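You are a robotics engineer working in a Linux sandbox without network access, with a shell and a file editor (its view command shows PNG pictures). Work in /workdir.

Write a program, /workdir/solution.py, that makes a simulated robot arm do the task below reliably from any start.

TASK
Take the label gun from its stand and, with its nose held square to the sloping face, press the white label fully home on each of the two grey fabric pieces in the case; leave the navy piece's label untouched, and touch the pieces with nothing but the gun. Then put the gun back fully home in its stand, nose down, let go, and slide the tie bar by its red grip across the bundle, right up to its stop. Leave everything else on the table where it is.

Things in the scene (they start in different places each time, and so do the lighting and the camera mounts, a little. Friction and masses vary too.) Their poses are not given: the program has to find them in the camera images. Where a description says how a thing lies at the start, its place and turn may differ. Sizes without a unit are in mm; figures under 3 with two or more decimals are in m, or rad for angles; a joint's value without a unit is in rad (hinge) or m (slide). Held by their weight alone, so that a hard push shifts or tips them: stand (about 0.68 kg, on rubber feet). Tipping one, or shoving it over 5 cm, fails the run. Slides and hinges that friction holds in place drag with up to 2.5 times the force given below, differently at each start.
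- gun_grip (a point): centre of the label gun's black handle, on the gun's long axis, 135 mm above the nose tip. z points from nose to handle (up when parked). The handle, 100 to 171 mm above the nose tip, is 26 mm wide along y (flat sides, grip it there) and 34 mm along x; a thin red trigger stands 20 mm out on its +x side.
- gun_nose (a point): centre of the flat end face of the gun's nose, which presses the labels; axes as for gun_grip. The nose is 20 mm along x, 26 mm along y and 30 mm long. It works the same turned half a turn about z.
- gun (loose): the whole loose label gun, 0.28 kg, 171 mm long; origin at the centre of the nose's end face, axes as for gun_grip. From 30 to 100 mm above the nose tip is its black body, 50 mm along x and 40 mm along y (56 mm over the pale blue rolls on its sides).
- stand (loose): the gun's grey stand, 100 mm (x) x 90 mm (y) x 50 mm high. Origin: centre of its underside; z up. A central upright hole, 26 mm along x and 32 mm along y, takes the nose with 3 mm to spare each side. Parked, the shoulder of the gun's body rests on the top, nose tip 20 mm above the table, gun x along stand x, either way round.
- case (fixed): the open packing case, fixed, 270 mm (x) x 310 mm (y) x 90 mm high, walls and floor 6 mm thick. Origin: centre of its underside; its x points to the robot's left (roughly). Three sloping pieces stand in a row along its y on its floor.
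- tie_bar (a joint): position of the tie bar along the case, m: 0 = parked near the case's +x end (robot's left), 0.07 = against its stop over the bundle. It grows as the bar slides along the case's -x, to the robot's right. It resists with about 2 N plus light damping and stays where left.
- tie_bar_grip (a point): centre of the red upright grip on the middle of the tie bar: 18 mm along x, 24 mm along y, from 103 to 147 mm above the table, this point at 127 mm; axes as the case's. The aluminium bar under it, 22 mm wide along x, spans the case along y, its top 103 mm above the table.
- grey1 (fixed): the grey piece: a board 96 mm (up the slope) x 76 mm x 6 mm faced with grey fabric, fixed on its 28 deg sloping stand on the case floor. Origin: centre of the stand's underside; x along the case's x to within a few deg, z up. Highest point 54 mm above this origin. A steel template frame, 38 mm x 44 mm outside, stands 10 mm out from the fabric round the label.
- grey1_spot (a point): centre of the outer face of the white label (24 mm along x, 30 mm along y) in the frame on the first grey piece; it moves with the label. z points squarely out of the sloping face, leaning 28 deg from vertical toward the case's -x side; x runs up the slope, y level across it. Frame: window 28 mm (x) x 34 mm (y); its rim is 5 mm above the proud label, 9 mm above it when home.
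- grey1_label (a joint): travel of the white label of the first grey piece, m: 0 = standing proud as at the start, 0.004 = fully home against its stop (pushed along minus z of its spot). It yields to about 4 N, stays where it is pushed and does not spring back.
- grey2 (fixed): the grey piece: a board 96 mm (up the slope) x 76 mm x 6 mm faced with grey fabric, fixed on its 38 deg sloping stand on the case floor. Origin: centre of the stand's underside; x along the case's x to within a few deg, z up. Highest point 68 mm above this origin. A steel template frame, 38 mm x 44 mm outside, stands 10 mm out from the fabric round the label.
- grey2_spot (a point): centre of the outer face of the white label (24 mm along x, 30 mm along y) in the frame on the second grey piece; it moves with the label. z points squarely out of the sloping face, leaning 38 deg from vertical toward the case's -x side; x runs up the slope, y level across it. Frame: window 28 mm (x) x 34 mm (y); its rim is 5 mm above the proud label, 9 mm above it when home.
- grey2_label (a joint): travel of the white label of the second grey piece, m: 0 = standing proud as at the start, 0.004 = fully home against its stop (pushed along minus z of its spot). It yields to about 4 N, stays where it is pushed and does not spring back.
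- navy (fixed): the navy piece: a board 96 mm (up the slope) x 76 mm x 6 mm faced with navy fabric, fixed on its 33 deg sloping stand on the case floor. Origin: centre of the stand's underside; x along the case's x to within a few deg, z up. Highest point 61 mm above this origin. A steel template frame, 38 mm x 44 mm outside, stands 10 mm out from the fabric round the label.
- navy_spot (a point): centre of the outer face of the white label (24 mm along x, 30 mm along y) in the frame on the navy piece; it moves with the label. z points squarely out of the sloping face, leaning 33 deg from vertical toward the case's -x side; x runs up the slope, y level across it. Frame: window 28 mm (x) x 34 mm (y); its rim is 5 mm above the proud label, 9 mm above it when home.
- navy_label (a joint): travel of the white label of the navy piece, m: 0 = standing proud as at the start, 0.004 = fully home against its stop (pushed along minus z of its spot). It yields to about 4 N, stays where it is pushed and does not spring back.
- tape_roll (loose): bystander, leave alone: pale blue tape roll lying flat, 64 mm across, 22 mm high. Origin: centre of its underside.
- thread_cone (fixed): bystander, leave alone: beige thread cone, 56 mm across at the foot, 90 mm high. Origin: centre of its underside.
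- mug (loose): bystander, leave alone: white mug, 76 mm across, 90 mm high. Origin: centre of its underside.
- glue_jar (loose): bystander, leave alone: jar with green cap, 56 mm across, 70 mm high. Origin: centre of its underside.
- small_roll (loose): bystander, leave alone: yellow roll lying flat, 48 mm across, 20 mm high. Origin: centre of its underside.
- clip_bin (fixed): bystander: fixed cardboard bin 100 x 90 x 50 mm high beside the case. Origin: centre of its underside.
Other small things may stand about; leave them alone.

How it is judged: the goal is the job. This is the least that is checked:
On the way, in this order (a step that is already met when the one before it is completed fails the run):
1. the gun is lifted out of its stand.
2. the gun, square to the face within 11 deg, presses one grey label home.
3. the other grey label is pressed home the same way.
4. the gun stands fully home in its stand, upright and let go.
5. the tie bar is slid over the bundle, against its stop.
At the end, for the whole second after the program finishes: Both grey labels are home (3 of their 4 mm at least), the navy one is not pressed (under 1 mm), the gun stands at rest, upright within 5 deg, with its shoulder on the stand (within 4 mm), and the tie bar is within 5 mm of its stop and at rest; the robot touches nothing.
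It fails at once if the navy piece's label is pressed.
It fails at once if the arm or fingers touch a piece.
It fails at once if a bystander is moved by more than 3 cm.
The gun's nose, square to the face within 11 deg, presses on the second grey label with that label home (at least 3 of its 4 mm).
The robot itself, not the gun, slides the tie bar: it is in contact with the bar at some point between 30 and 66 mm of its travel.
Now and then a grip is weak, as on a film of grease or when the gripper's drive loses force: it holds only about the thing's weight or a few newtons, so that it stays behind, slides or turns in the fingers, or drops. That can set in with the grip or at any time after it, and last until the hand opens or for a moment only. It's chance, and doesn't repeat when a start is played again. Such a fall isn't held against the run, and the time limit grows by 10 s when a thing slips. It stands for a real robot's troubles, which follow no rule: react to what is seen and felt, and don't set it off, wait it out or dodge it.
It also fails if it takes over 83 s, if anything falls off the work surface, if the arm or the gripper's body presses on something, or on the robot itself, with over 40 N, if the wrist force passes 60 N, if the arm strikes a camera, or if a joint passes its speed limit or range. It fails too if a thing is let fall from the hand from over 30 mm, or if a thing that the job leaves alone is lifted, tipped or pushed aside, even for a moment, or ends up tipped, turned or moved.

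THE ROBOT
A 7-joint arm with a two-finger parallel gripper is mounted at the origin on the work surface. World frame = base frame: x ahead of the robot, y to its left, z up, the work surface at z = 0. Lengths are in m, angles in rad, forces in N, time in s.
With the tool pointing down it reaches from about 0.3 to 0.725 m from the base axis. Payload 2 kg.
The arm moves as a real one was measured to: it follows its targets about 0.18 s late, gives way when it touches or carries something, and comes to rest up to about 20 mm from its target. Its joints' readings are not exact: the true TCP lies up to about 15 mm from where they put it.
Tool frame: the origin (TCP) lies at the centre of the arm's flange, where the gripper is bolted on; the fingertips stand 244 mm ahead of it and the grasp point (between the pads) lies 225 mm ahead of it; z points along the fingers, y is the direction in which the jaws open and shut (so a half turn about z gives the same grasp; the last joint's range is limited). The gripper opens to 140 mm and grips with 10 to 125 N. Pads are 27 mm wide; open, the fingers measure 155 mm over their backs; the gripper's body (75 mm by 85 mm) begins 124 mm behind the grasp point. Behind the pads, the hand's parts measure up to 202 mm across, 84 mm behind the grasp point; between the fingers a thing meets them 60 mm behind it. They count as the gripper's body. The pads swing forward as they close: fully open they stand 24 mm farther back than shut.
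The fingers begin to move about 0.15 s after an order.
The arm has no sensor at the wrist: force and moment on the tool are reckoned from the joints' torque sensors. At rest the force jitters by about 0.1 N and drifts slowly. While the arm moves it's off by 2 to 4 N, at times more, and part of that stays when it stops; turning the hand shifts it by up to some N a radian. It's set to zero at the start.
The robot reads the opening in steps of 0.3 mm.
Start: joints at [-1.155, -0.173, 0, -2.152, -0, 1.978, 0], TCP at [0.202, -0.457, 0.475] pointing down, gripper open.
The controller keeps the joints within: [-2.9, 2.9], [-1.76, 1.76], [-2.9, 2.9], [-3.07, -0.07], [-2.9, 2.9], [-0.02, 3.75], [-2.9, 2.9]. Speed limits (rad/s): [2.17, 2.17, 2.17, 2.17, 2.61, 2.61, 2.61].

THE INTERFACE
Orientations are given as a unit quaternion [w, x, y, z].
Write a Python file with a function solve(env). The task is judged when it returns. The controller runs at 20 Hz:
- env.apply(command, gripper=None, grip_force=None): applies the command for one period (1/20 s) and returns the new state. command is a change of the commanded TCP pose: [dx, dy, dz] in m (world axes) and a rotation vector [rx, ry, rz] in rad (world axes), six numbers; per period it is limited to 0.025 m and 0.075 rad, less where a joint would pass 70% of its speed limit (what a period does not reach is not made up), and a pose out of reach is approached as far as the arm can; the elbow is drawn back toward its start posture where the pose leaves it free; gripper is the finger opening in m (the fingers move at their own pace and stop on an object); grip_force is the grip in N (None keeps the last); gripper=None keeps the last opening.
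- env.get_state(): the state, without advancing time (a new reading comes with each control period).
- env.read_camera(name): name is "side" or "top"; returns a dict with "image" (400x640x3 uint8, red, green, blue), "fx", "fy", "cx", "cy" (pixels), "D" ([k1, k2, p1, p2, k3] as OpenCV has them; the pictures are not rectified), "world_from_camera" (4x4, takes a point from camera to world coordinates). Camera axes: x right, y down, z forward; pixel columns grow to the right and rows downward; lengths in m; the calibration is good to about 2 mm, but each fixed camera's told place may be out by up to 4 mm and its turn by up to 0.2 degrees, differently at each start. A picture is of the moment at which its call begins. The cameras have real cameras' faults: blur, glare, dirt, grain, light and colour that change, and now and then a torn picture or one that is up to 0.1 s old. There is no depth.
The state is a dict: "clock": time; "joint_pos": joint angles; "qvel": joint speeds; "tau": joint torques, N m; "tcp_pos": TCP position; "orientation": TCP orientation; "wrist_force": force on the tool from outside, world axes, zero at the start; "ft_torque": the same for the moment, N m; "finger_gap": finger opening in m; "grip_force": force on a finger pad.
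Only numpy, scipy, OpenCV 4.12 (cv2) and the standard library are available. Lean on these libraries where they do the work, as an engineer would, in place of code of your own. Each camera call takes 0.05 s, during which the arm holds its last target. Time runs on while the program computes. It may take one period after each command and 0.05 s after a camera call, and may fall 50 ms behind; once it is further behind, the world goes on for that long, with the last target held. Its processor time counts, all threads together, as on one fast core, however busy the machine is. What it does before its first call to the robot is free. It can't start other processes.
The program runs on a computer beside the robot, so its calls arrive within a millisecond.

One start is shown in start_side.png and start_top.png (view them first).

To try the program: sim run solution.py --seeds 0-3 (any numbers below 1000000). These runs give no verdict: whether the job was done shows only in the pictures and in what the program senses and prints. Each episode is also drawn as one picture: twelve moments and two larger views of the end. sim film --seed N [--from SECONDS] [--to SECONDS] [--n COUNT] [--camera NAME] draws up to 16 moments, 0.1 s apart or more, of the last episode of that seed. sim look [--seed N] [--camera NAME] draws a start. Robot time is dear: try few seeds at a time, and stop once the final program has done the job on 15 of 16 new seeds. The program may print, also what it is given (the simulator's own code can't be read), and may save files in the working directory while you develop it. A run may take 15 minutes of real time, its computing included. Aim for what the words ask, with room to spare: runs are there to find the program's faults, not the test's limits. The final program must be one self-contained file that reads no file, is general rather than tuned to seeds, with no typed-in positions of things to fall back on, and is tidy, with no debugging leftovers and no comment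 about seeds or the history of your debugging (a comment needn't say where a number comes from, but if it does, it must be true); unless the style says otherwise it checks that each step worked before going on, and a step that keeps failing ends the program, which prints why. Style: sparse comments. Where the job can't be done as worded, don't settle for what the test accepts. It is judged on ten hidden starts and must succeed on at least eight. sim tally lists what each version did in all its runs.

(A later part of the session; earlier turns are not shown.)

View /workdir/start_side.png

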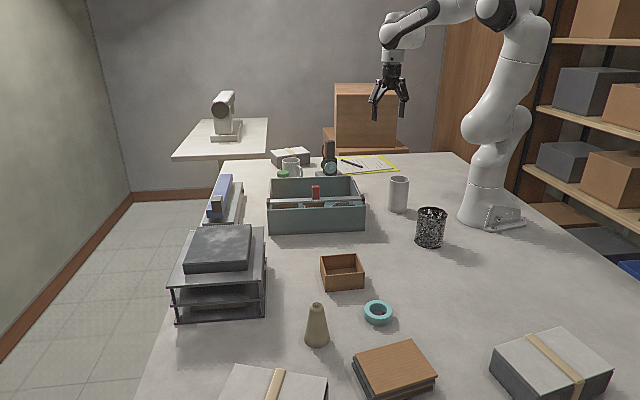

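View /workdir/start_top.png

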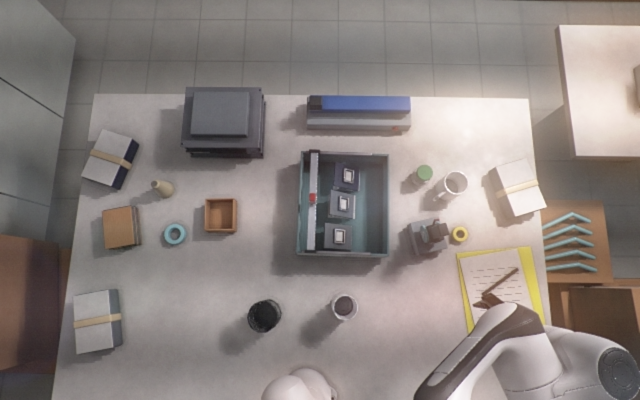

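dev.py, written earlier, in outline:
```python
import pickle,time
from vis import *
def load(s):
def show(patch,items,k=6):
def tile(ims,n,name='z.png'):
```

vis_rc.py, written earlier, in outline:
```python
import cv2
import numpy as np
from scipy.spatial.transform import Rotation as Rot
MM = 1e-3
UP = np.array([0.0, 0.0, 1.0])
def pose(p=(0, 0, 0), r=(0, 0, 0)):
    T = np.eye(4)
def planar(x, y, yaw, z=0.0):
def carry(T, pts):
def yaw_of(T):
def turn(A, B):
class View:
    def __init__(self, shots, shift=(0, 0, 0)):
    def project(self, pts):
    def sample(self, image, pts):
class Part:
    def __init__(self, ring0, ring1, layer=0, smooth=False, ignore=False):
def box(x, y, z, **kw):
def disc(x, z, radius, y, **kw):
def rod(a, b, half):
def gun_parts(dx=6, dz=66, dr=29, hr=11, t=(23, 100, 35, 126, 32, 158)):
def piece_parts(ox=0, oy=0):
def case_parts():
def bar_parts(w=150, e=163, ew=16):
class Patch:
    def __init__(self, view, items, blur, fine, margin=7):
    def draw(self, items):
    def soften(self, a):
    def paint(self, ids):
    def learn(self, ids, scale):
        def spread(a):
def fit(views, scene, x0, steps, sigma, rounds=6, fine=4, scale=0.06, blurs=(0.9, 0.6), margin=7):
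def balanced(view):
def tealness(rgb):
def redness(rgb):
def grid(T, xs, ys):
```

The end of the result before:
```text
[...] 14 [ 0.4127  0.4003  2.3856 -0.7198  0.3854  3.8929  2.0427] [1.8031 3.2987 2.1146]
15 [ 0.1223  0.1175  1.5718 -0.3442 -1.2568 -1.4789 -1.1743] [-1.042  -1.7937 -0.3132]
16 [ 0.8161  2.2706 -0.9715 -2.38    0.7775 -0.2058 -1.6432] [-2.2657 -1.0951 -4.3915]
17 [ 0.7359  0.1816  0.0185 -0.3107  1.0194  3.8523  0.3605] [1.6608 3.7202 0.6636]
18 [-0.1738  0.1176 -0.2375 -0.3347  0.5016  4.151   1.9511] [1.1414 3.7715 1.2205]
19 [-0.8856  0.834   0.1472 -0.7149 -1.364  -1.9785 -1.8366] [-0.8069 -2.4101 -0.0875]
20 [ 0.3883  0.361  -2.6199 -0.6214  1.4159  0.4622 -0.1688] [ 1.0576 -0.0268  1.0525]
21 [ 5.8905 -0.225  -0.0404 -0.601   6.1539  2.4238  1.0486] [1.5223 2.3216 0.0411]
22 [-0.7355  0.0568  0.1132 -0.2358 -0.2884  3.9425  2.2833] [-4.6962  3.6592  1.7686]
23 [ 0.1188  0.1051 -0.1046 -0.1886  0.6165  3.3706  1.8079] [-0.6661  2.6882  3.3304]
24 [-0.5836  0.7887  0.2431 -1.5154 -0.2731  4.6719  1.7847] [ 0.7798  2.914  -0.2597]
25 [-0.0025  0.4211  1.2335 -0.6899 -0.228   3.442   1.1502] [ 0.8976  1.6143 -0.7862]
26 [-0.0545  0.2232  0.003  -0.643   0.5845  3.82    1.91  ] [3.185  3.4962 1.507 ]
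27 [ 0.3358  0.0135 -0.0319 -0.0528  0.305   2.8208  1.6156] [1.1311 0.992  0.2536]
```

```bash
cd /workdir; cat > t5.py <<'E'
from dev import *
import vis_rc as rc
C=pickle.load(open('case.pkl','rb'))
TOPS={28:54.4,33:61.3,38:67.8}
def face(x,y,yaw,a):
    r=np.radians(a)
    return planar(x,y,yaw,(6+4+48*np.sin(r)+6*np.cos(r))*MM)@pose(r=(0,-r,0))
def spots(top,case):
    T=case@pose((0,0,.047));xs=np.arange(-60,61,1.5)*MM;ys=np.arange(-135,136,1.5)*MM
    pts=grid(T,xs,ys);g=np.sqrt(top.sample(top.image,pts).min(2))
    r=cv2.blur(g,(17,13))-cv2.blur(g,(41,37))
    out=[]
    for _ in range(3):
        i,j=np.unravel_index(r.argmax(),r.shape);out.append(pts[i,j]);r[:,np.abs(ys-ys[j])<.06]=-1
    return sorted(out,key=lambda p:p[0])
if __name__=='__main__':
  ims=[];P=rc.piece_parts();inner=P[1:]+[rc.box((-30,30),(-30,30),(-1,0),layer=-1)]
  BOARD=[box((-48,48),(-38,38),(-1,0),'outline')]
  for s in range(28):
    top,side=load(s);c=C[s];case=planar(*c[:3]);t=time.process_time()
    for p in spots(top,case):
        line=f'{s} {carry(inv(case),p)[:2]*1000} '
        for a in (28,33,38):
            F=face(0,0,c[2],a);lab=carry(F,(0,0,.005));q=top.eye+(p-top.eye)*(lab[2]-top.eye[2])/(p[2]-top.eye[2])
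            x0=np.r_[(q-lab)[:2],c[2]]
            x,pa,H=rc.fit([top],lambda x,k:[(P,face(*x,a))],x0,[.0015,.0015,.04],[.005,.005,.08],fine=5,margin=4)
            xe,qe=fit([top],lambda x,v:[(BOARD,face(*x,a))],x,[.003,.003,.05],passes=(1,))
            d=(inv(face(*x,a))@face(*xe,a))[:2,3]*1000
            line+=f'| {pa[0].cost:5.0f} yaw {np.degrees(x[2]-c[2]):5.1f} e {qe[0]:.2f} d {d[0]:5.1f} {d[1]:5.1f} {np.degrees(xe[2]-c[2]):5.1f}'
            if a==33 and s in(0,2,9,12,13,22,11,17):
                ids=pa[0].draw([(P,face(*x,a))])
                up=lambda a:cv2.resize(np.clip(a*330,0,255).astype(np.uint8),None,fx=7,fy=7,interpolation=cv2.INTER_CUBIC)[:,:,::-1]
                ims+=[up(pa[0].image),up(pa[0].paint(ids))]
        print(line)
  tile(ims,6)
E
export OMP_NUM_THREADS=1 OPENBLAS_NUM_THREADS=1; time python3 t5.py
```

View /workdir/z.png

```text
0 [-6.  97.5] |   535 yaw   1.8 e 0.43 d   2.8   2.7   2.1|   502 yaw   1.7 e 0.52 d   0.6   3.0   2.9|   482 yaw   1.3 e 0.46 d   0.5   3.1   2.9
0 [-12.    1.5] |   223 yaw  -2.5 e 0.20 d   0.7  -1.7  -2.6|   238 yaw  -1.7 e 0.18 d  -2.2  -1.3  -1.7|   221 yaw  -0.7 e 0.17 d   4.5  -0.9  -3.3
0 [ -3.  -97.5] |   328 yaw   0.3 e 0.15 d  -1.3   0.4  -0.6|   317 yaw   0.6 e 0.27 d   4.1  -0.8   0.2|   275 yaw   0.9 e 0.28 d   0.4   0.9  -0.9
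1 [ 1.5 96. ] |   406 yaw  -4.5 e 0.22 d   2.0  -2.4  -3.6|   367 yaw  -4.0 e 0.36 d   0.6  -2.2  -3.0|   348 yaw  -3.8 e 0.29 d   0.4   1.5  -5.4
1 [-7.5  0. ] |   313 yaw   0.3 e 0.28 d   3.7  -0.5   3.0|   335 yaw   1.0 e 0.25 d   3.8  -0.4   3.4|   323 yaw   1.3 e 0.25 d   4.2  -1.1   3.7
1 [ -6.  -97.5] |   455 yaw   2.3 e 0.32 d   2.8  -2.1   2.3|   426 yaw   3.3 e 0.40 d   4.0  -2.4   3.2|   385 yaw   2.7 e 0.39 d   2.3  -2.5   3.7
2 [10.5 96. ] |   531 yaw  -0.6 e 0.34 d   2.4   4.0   0.7|   581 yaw  -1.9 e 0.36 d   4.6   2.2  -1.2|   361 yaw  -1.4 e 0.34 d   1.7   4.7   2.9
2 [-4.5  4.5] |   265 yaw  -3.6 e 0.46 d   1.8  -1.5  -4.5|   242 yaw  -3.4 e 0.62 d   0.7  -1.0  -3.3|   229 yaw  -2.9 e 0.58 d   0.6  -1.0  -2.8
2 [  0. -93.] |   262 yaw  -0.7 e 0.26 d   0.6  -0.1  -0.8|   266 yaw  -0.2 e 0.27 d   4.0  -1.0  -0.2|   254 yaw   1.6 e 0.22 d   3.6  -1.4   2.7
3 [-1.5 96. ] |   456 yaw  -3.6 e 0.33 d   0.7  -1.6  -3.6|   466 yaw  -2.3 e 0.25 d   0.7  -1.3  -2.8|   449 yaw  -2.5 e 0.23 d   1.8  -1.8  -2.5
3 [ 9.  -1.5] |   404 yaw   2.8 e 0.31 d   3.7  -0.9   2.1|   357 yaw   2.9 e 0.43 d   3.9  -1.5   2.8|   342 yaw   2.9 e 0.38 d  -0.0  -0.9   2.9
3 [  3. -93.] |   334 yaw  -4.3 e 0.39 d   2.2  -0.4  -4.3|   279 yaw  -3.4 e 0.45 d   0.0  -0.0  -3.4|   259 yaw  -2.9 e 0.49 d  -0.4  -0.1  -3.3
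4 [-3.  97.5] |   499 yaw  -2.9 e 0.37 d  -0.5  -1.6  -1.6|   493 yaw  -2.2 e 0.40 d  -1.3  -1.4  -2.0|   480 yaw   0.3 e 0.45 d   0.7  -1.8   0.1
4 [7.5 4.5] |   216 yaw  -2.5 e 0.29 d   0.9  -0.7  -2.0|   177 yaw  -1.8 e 0.43 d  -0.0  -0.8  -1.8|   171 yaw  -1.6 e 0.29 d   0.1   0.3  -3.1
4 [  7.5 -93. ] |   150 yaw   1.2 e 0.30 d  -0.3   0.3   2.0|   145 yaw   1.8 e 0.27 d   0.7   0.9   1.0|   137 yaw   2.0 e 0.21 d   1.9   1.1   1.9
5 [ 4.5 97.5] |   451 yaw   2.4 e 0.41 d   4.7   4.7   3.1|   461 yaw   2.3 e 0.48 d   4.6   4.5   3.4|   411 yaw   3.0 e 0.41 d  -0.3   4.8   3.8
5 [3.  1.5] |   334 yaw   3.8 e 0.23 d  -1.2   4.6   1.7|   348 yaw   4.5 e 0.14 d   2.1   4.2   4.2|   328 yaw   3.0 e 0.14 d   3.5   3.4   4.5
5 [ -9.  -94.5] |   371 yaw   1.0 e 0.54 d   3.5  -2.2   1.0|   320 yaw   1.9 e 0.62 d   0.7  -1.8   2.0|   323 yaw   2.7 e 0.49 d   0.6  -1.4   3.8
6 [-3.  94.5] |   298 yaw   1.4 e 0.32 d   0.7  -0.8   1.4|   286 yaw   2.0 e 0.30 d  -0.4  -0.5   1.1|   275 yaw   1.7 e 0.36 d   1.8  -1.0   1.8
6 [-12.   0.] |   225 yaw  -3.5 e 0.44 d   1.0  -1.4  -2.7|   204 yaw  -3.0 e 0.58 d   0.5  -1.3  -2.4|   198 yaw  -2.3 e 0.38 d   1.0  -1.2  -0.7
6 [ -7.5 -90. ] |   244 yaw   1.6 e 0.43 d  -0.7  -1.4   2.7|   240 yaw   2.8 e 0.37 d   0.4  -1.6   4.1|   240 yaw   3.0 e 0.36 d   1.9  -2.3   5.0
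7 [-3. 96.] |   535 yaw  -2.0 e 0.31 d   0.9  -0.8  -5.6|   513 yaw  -2.0 e 0.32 d   2.5  -1.0  -4.9|   476 yaw  -1.9 e 0.35 d   1.0  -0.7  -5.2
7 [-10.5   3. ] |   265 yaw  -0.1 e 0.31 d  -2.8   0.4  -0.1|   270 yaw  -0.2 e 0.30 d  -4.8   0.9   0.3|   264 yaw   0.9 e 0.28 d   4.7  -0.9   1.6
7 [  3. -93.] |   323 yaw  -1.9 e 0.38 d   2.3   0.3  -0.5|   292 yaw  -0.9 e 0.44 d   0.9   0.3   1.3|   269 yaw   0.5 e 0.40 d  -0.5   0.9   1.7
8 [-10.5  94.5] |   444 yaw   1.9 e 0.45 d   1.5   6.9   1.7|   502 yaw   2.0 e 0.48 d   1.2   6.1   1.8|   500 yaw   0.3 e 0.35 d  -1.0   7.3   2.1
8 [-10.5   0. ] |   161 yaw   3.5 e 0.46 d  -1.2   0.2   2.5|   158 yaw   4.2 e 0.40 d  -0.3   0.1   3.2|   154 yaw   4.9 e 0.38 d   2.1  -0.4   4.1
8 [ -3.  -94.5] |   262 yaw  -3.2 e 0.47 d  -0.4  -0.4  -5.6|   257 yaw  -2.5 e 0.51 d  -1.0  -0.2  -4.5|   256 yaw  -2.3 e 0.53 d   1.8  -0.6  -3.8
9 [ 7.5 97.5] |   624 yaw   2.7 e 0.35 d  -1.4   6.3   2.5|   600 yaw   2.9 e 0.50 d   0.6   6.3   2.9|   583 yaw   3.1 e 0.37 d   1.3   6.0   3.0
9 [4.5 4.5] |   438 yaw  -0.8 e 0.22 d   3.7   2.9  -0.6|   432 yaw   0.3 e 0.13 d   1.4   3.0   3.2|   391 yaw   0.8 e 0.14 d   4.9   3.2   0.6
9 [  1.5 -96. ] |   474 yaw   1.9 e 0.31 d   4.1  -1.8   1.5|   473 yaw   1.8 e 0.43 d   4.6  -2.7   2.3|   421 yaw   1.7 e 0.36 d   0.1  -1.6   3.9
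10 [-7.5 93. ] |   485 yaw  -3.8 e 0.28 d   2.0  -1.2  -2.2|   437 yaw  -2.7 e 0.42 d   0.6  -1.1  -1.2|   407 yaw  -2.1 e 0.32 d   0.3  -1.1   0.4
10 [ 4.5 -3. ] |   483 yaw   0.0 e 0.39 d   2.1   0.5  -2.2|   458 yaw  -0.2 e 0.43 d   3.5   0.5  -1.8|   422 yaw  -0.2 e 0.42 d   1.9   1.3  -0.5
10 [  3. -96.] |   315 yaw  -2.4 e 0.33 d   3.2  -1.5  -1.3|   291 yaw  -1.3 e 0.30 d   3.3  -1.7  -0.2|   283 yaw  -1.1 e 0.28 d   4.0  -0.8  -1.8
11 [ -1.5 105. ] |   938 yaw   2.8 e 0.34 d  -0.0  -1.8   3.4|   930 yaw   1.5 e 0.29 d   1.8  -2.5   3.8|   889 yaw   2.5 e 0.28 d   2.8  -2.6   4.6
11 [-10.5   9. ] |   455 yaw   1.8 e 0.38 d   1.4  -1.0   1.9|   391 yaw   2.3 e 0.48 d   0.6  -0.9   2.3|   393 yaw   2.5 e 0.33 d  -1.0  -0.4   3.4
11 [ -4.5 -85.5] |   390 yaw  -1.5 e 0.41 d   0.5  -0.6  -3.6|   362 yaw  -1.0 e 0.48 d  -1.7  -0.4  -2.0|   348 yaw  -0.5 e 0.48 d   0.0  -0.9  -0.6
12 [ 9.  97.5] |   639 yaw  -4.5 e 0.50 d  -0.7  -0.4  -5.1|   628 yaw  -4.0 e 0.57 d  -2.0  -0.5  -4.0|   645 yaw  -3.6 e 0.52 d  -0.6  -0.7  -3.6
12 [9.  4.5] |   659 yaw  -1.4 e 0.44 d  -2.0  -1.4  -1.4|   659 yaw  -0.7 e 0.43 d   0.0  -1.6  -0.6|   678 yaw   0.7 e 0.37 d  -1.2  -1.4   0.7
12 [  12.  -106.5] |   686 yaw   2.4 e 0.53 d  -2.2   3.1   2.3|   711 yaw   2.7 e 0.46 d  -0.7   3.5   2.6|   620 yaw   3.6 e 0.41 d  -0.6   3.5   3.6
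13 [ 1.5 93. ] |   340 yaw  -1.0 e 0.29 d  -0.1   7.7   2.0|   350 yaw  -0.9 e 0.33 d   1.7   6.8   2.4|   338 yaw  -0.8 e 0.32 d   3.0   6.3   2.1
13 [3.  4.5] |   270 yaw  -1.0 e 0.11 d   1.6  -0.2  -1.4|   234 yaw   0.7 e 0.10 d  -1.6   0.3   0.9|   251 yaw   0.0 e 0.07 d  -0.9   0.5  -0.5
13 [-12. -93.] |   249 yaw   2.0 e 0.49 d   1.2  -1.9   2.4|   208 yaw   3.4 e 0.56 d  -0.7  -1.5   3.5|   199 yaw   4.6 e 0.58 d  -0.2  -1.5   5.4
14 [-13.5  93. ] |   482 yaw   0.4 e 0.35 d  -0.0  -0.7   0.3|   483 yaw   0.8 e 0.34 d   1.3  -0.6   0.2|   450 yaw   0.6 e 0.30 d   2.5  -1.1   0.4
14 [7.5 0. ] |   334 yaw   1.6 e 0.49 d   0.7  -0.1  -0.6|   318 yaw   2.1 e 0.65 d  -1.8  -0.0   0.9|   315 yaw   2.8 e 0.68 d  -0.1  -0.3   1.8
14 [  1.5 -91.5] |   326 yaw  -4.2 e 0.22 d   1.4   0.6  -4.2|   284 yaw  -4.0 e 0.30 d  -0.6   1.0  -2.7|   281 yaw  -2.5 e 0.22 d   0.9   0.6  -1.4
15 [ 4.5 96. ] |   524 yaw  -1.9 e 0.38 d  -0.8   0.0  -1.9|   540 yaw  -0.0 e 0.40 d  -0.1  -0.5  -1.1|   519 yaw  -0.3 e 0.34 d   2.0  -0.4  -0.7
15 [7.5 1.5] |   361 yaw  -1.7 e 0.32 d   1.4  -0.1  -1.8|   324 yaw  -1.6 e 0.36 d   0.7  -0.1  -1.6|   335 yaw  -1.3 e 0.31 d  -0.6   0.1  -1.3
15 [ -7.5 -96. ] |   407 yaw   0.2 e 0.53 d  -1.2  -0.9  -0.5|   372 yaw   0.8 e 0.64 d  -2.3  -0.8   1.5|   363 yaw   1.7 e 0.65 d  -0.6  -1.5   1.8
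16 [-6. 96.] |   483 yaw  -2.7 e 0.33 d   0.1  -0.9  -3.7|   472 yaw  -2.6 e 0.48 d  -1.6  -0.7  -3.3|   487 yaw  -1.8 e 0.43 d  -0.1  -0.8  -3.0
16 [-9.  0.] |   460 yaw   0.9 e 0.51 d   2.8  -0.3   0.8|   413 yaw   1.6 e 0.53 d  -0.1  -0.4   2.3|   423 yaw   1.7 e 0.54 d  -0.2  -0.3   2.5
16 [-12.  -94.5] |   258 yaw   3.6 e 0.47 d  -0.1   0.8   3.4|   251 yaw   4.2 e 0.40 d   1.7  -0.3   3.6|   243 yaw   5.0 e 0.35 d   2.8  -0.7   4.4
17 [ 6. 96.] |   445 yaw  -3.0 e 0.26 d  -0.0  -1.6  -3.0|   440 yaw  -2.3 e 0.20 d   0.5  -1.1  -3.6|   417 yaw  -2.4 e 0.19 d   2.0  -1.9  -1.2
17 [-3.   1.5] |   298 yaw  -0.8 e 0.51 d   2.4  -2.1  -1.5|   227 yaw  -0.6 e 0.63 d   0.0  -1.6  -0.6|   232 yaw  -0.5 e 0.49 d   0.5  -1.8   0.6
17 [  0. -99.] |   236 yaw   1.7 e 0.26 d   4.3  -0.9   1.5|   229 yaw   1.2 e 0.35 d   4.4  -1.9   1.8|   204 yaw   2.0 e 0.25 d  -0.3  -1.7   2.9
18 [-10.5  96. ] |   595 yaw  -1.0 e 0.24 d  -0.8   5.2   2.2|   589 yaw  -0.6 e 0.20 d   0.3   4.4   3.0|   568 yaw  -2.2 e 0.17 d   1.0  -1.9  -4.4
18 [0. 3.] |   343 yaw  -0.4 e 0.42 d   1.4  -1.0  -0.3|   304 yaw  -0.0 e 0.59 d   0.7  -0.9   0.2|   296 yaw   0.7 e 0.43 d   0.9  -0.8   1.7
18 [  0. -93.] |   441 yaw   0.5 e 0.40 d   1.1  -1.1   1.0|   414 yaw   0.4 e 0.39 d  -1.0  -0.7   2.7|   398 yaw   0.9 e 0.39 d   1.2  -0.8   3.9
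19 [ 6.  97.5] |   435 yaw   1.8 e 0.37 d  -2.0   6.2   2.9|   403 yaw   2.1 e 0.42 d   0.0   6.3   3.3|   411 yaw   2.6 e 0.40 d  -0.3   6.0   3.3
19 [0. 3.] |   278 yaw  -1.5 e 0.49 d  -0.1  -0.7  -3.3|   266 yaw  -1.1 e 0.62 d  -1.3  -0.6  -1.2|   275 yaw  -0.2 e 0.57 d   0.1  -0.8  -0.5
19 [  1.5 -88.5] |   181 yaw   2.7 e 0.55 d  -0.4  -0.5   3.7|   180 yaw   3.4 e 0.46 d   1.1  -1.0   5.2|   177 yaw   4.5 e 0.43 d   2.7  -1.6   6.7
20 [ 0. 96.] |   553 yaw   1.9 e 0.42 d   1.2   4.1   2.8|   530 yaw   2.2 e 0.51 d   1.1   4.7   3.3|   535 yaw   1.5 e 0.36 d  -0.9   5.9   3.7
20 [0.  1.5] |   220 yaw   2.0 e 0.24 d   0.3   3.3   4.2|   221 yaw   2.5 e 0.21 d   1.8   3.2   5.0|   225 yaw   2.7 e 0.18 d   3.1   3.0   6.4
20 [-16.5 -96. ] |   397 yaw   0.2 e 0.37 d   2.7  -0.6  -2.6|   370 yaw  -0.7 e 0.40 d   3.9  -0.7  -0.5|   356 yaw   0.2 e 0.33 d   0.8   0.3   1.3
21 [-3.  91.5] |   409 yaw  -1.5 e 0.31 d   2.6  -1.0  -1.4|   397 yaw   0.1 e 0.27 d   3.0  -0.9  -0.6|   432 yaw   1.0 e 0.28 d   3.6  -1.5  -0.3
21 [ 1.5 -4.5] |   320 yaw  -0.6 e 0.40 d   2.5  -0.2  -2.4|   306 yaw  -1.5 e 0.44 d   3.3  -0.3  -1.6|   284 yaw  -1.5 e 0.36 d   1.2  -0.2  -1.3
21 [ -9.  -97.5] |   325 yaw  -1.4 e 0.37 d   1.8   0.3  -0.7|   252 yaw  -2.2 e 0.48 d   0.2  -0.3  -0.4|   249 yaw  -1.5 e 0.45 d  -0.9  -0.1  -0.4
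22 [-6. 90.] |   335 yaw  -0.3 e 0.29 d   2.5   0.9  -1.8|   308 yaw   0.6 e 0.39 d   2.8   1.1   0.3|   303 yaw   2.2 e 0.35 d   1.4   1.1   1.4
22 [-10.5  -7.5] |   352 yaw   1.5 e 0.31 d   1.7  -0.9   0.3|   335 yaw   0.8 e 0.43 d  -1.9  -0.4   0.8|   303 yaw   0.3 e 0.51 d  -0.6  -0.1   0.3
22 [ -12. -102.] |   543 yaw  -0.8 e 0.18 d   4.0  -0.1   1.7|   451 yaw  -0.2 e 0.14 d   4.1  -0.8   3.1|   431 yaw   1.6 e 0.32 d   4.8  10.8   0.2
23 [-13.5  99. ] |   405 yaw  -2.5 e 0.31 d   0.0  -1.6  -2.6|   392 yaw  -2.7 e 0.31 d   1.1   0.2  -5.8|   374 yaw  -3.0 e 0.28 d   2.7  -0.1  -5.2
23 [1.5 1.5] |   305 yaw  -0.4 e 0.36 d   1.2  -0.1  -0.4|   265 yaw   0.1 e 0.41 d   0.7  -0.1   0.2|   258 yaw  -0.1 e 0.36 d  -0.9   0.0   1.0
23 [  1.5 -96. ] |   411 yaw   2.1 e 0.44 d  -1.9  -0.3   0.9|   382 yaw   2.4 e 0.48 d  -2.1  -0.4   2.4|   358 yaw   2.8 e 0.55 d   0.8  -1.0   3.2
24 [-4.5 97.5] |   451 yaw  -1.8 e 0.42 d   4.1   6.1   1.4|   410 yaw  -1.1 e 0.46 d   3.5   5.9   1.9|   398 yaw  -1.2 e 0.41 d   0.5   5.7   1.2
24 [-10.5   3. ] |   263 yaw  -0.1 e 0.15 d   2.1   3.1   0.5|   266 yaw   0.8 e 0.11 d   0.1   3.1   1.5|   277 yaw   0.6 e 0.10 d  -2.9   3.4   1.4
24 [ -4.5 -94.5] |   352 yaw  -5.1 e 0.47 d  -0.7  -0.7  -5.1|   333 yaw  -5.4 e 0.50 d   1.8  -0.4  -4.3|   414 yaw  -3.1 e 0.49 d   4.2  -0.3  -3.3
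25 [ 0. 96.] |   429 yaw  -0.1 e 0.38 d   1.5  -0.3  -2.8|   463 yaw   0.2 e 0.52 d  -1.1  -0.3  -1.2|   391 yaw   0.6 e 0.49 d   0.6  -0.9   0.6
25 [-10.5   3. ] |   223 yaw   0.2 e 0.45 d  -0.7  -1.0  -0.2|   234 yaw   1.0 e 0.46 d   0.7  -1.0   1.0|   232 yaw   0.8 e 0.40 d   2.3  -2.1   1.8
25 [  4.5 -94.5] |   295 yaw  -2.8 e 0.22 d   1.8   0.3  -3.6|   260 yaw  -2.0 e 0.29 d  -0.7   1.0  -2.0|   258 yaw  -1.6 e 0.23 d   0.1   1.0  -1.4
26 [-10.5  97.5] |   525 yaw   0.6 e 0.40 d   1.7   4.5   2.9|   354 yaw   1.3 e 0.46 d   3.6   5.4   3.3|   388 yaw   1.3 e 0.37 d   1.1   5.0   4.3
26 [7.5 4.5] |   176 yaw  -0.2 e 0.29 d  -1.0   1.3  -3.2|   180 yaw   0.8 e 0.29 d   0.3   1.2  -2.4|   189 yaw   1.2 e 0.27 d   1.3   0.8  -1.5
26 [  6. -93.] |   283 yaw   1.4 e 0.41 d   1.6  -2.7  -0.4|   249 yaw   1.2 e 0.60 d   0.7  -2.1   1.0|   236 yaw   1.4 e 0.39 d  -0.3  -1.8   2.0
27 [-1.5 94.5] |   565 yaw  -1.2 e 0.38 d  -0.2  -2.0   0.4|   548 yaw  -0.5 e 0.40 d  -1.5  -1.7   1.0|   536 yaw  -0.3 e 0.46 d   0.5  -2.1   2.0
27 [ 7.5 -1.5] |   297 yaw   2.7 e 0.40 d   0.3   0.1   3.4|   259 yaw   3.3 e 0.50 d   0.3   0.0   4.3|   230 yaw   4.2 e 0.30 d   1.9  -0.4   5.9
27 [ -7.5 -90. ] |   524 yaw   1.2 e 0.47 d   0.0  -4.6   2.0|   492 yaw   4.0 e 0.42 d   1.9  -4.8   3.8|   442 yaw   4.5 e 0.39 d   3.0  -5.1   4.4

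real	0m6.139s
user	0m5.997s
sys	0m0.107s
```

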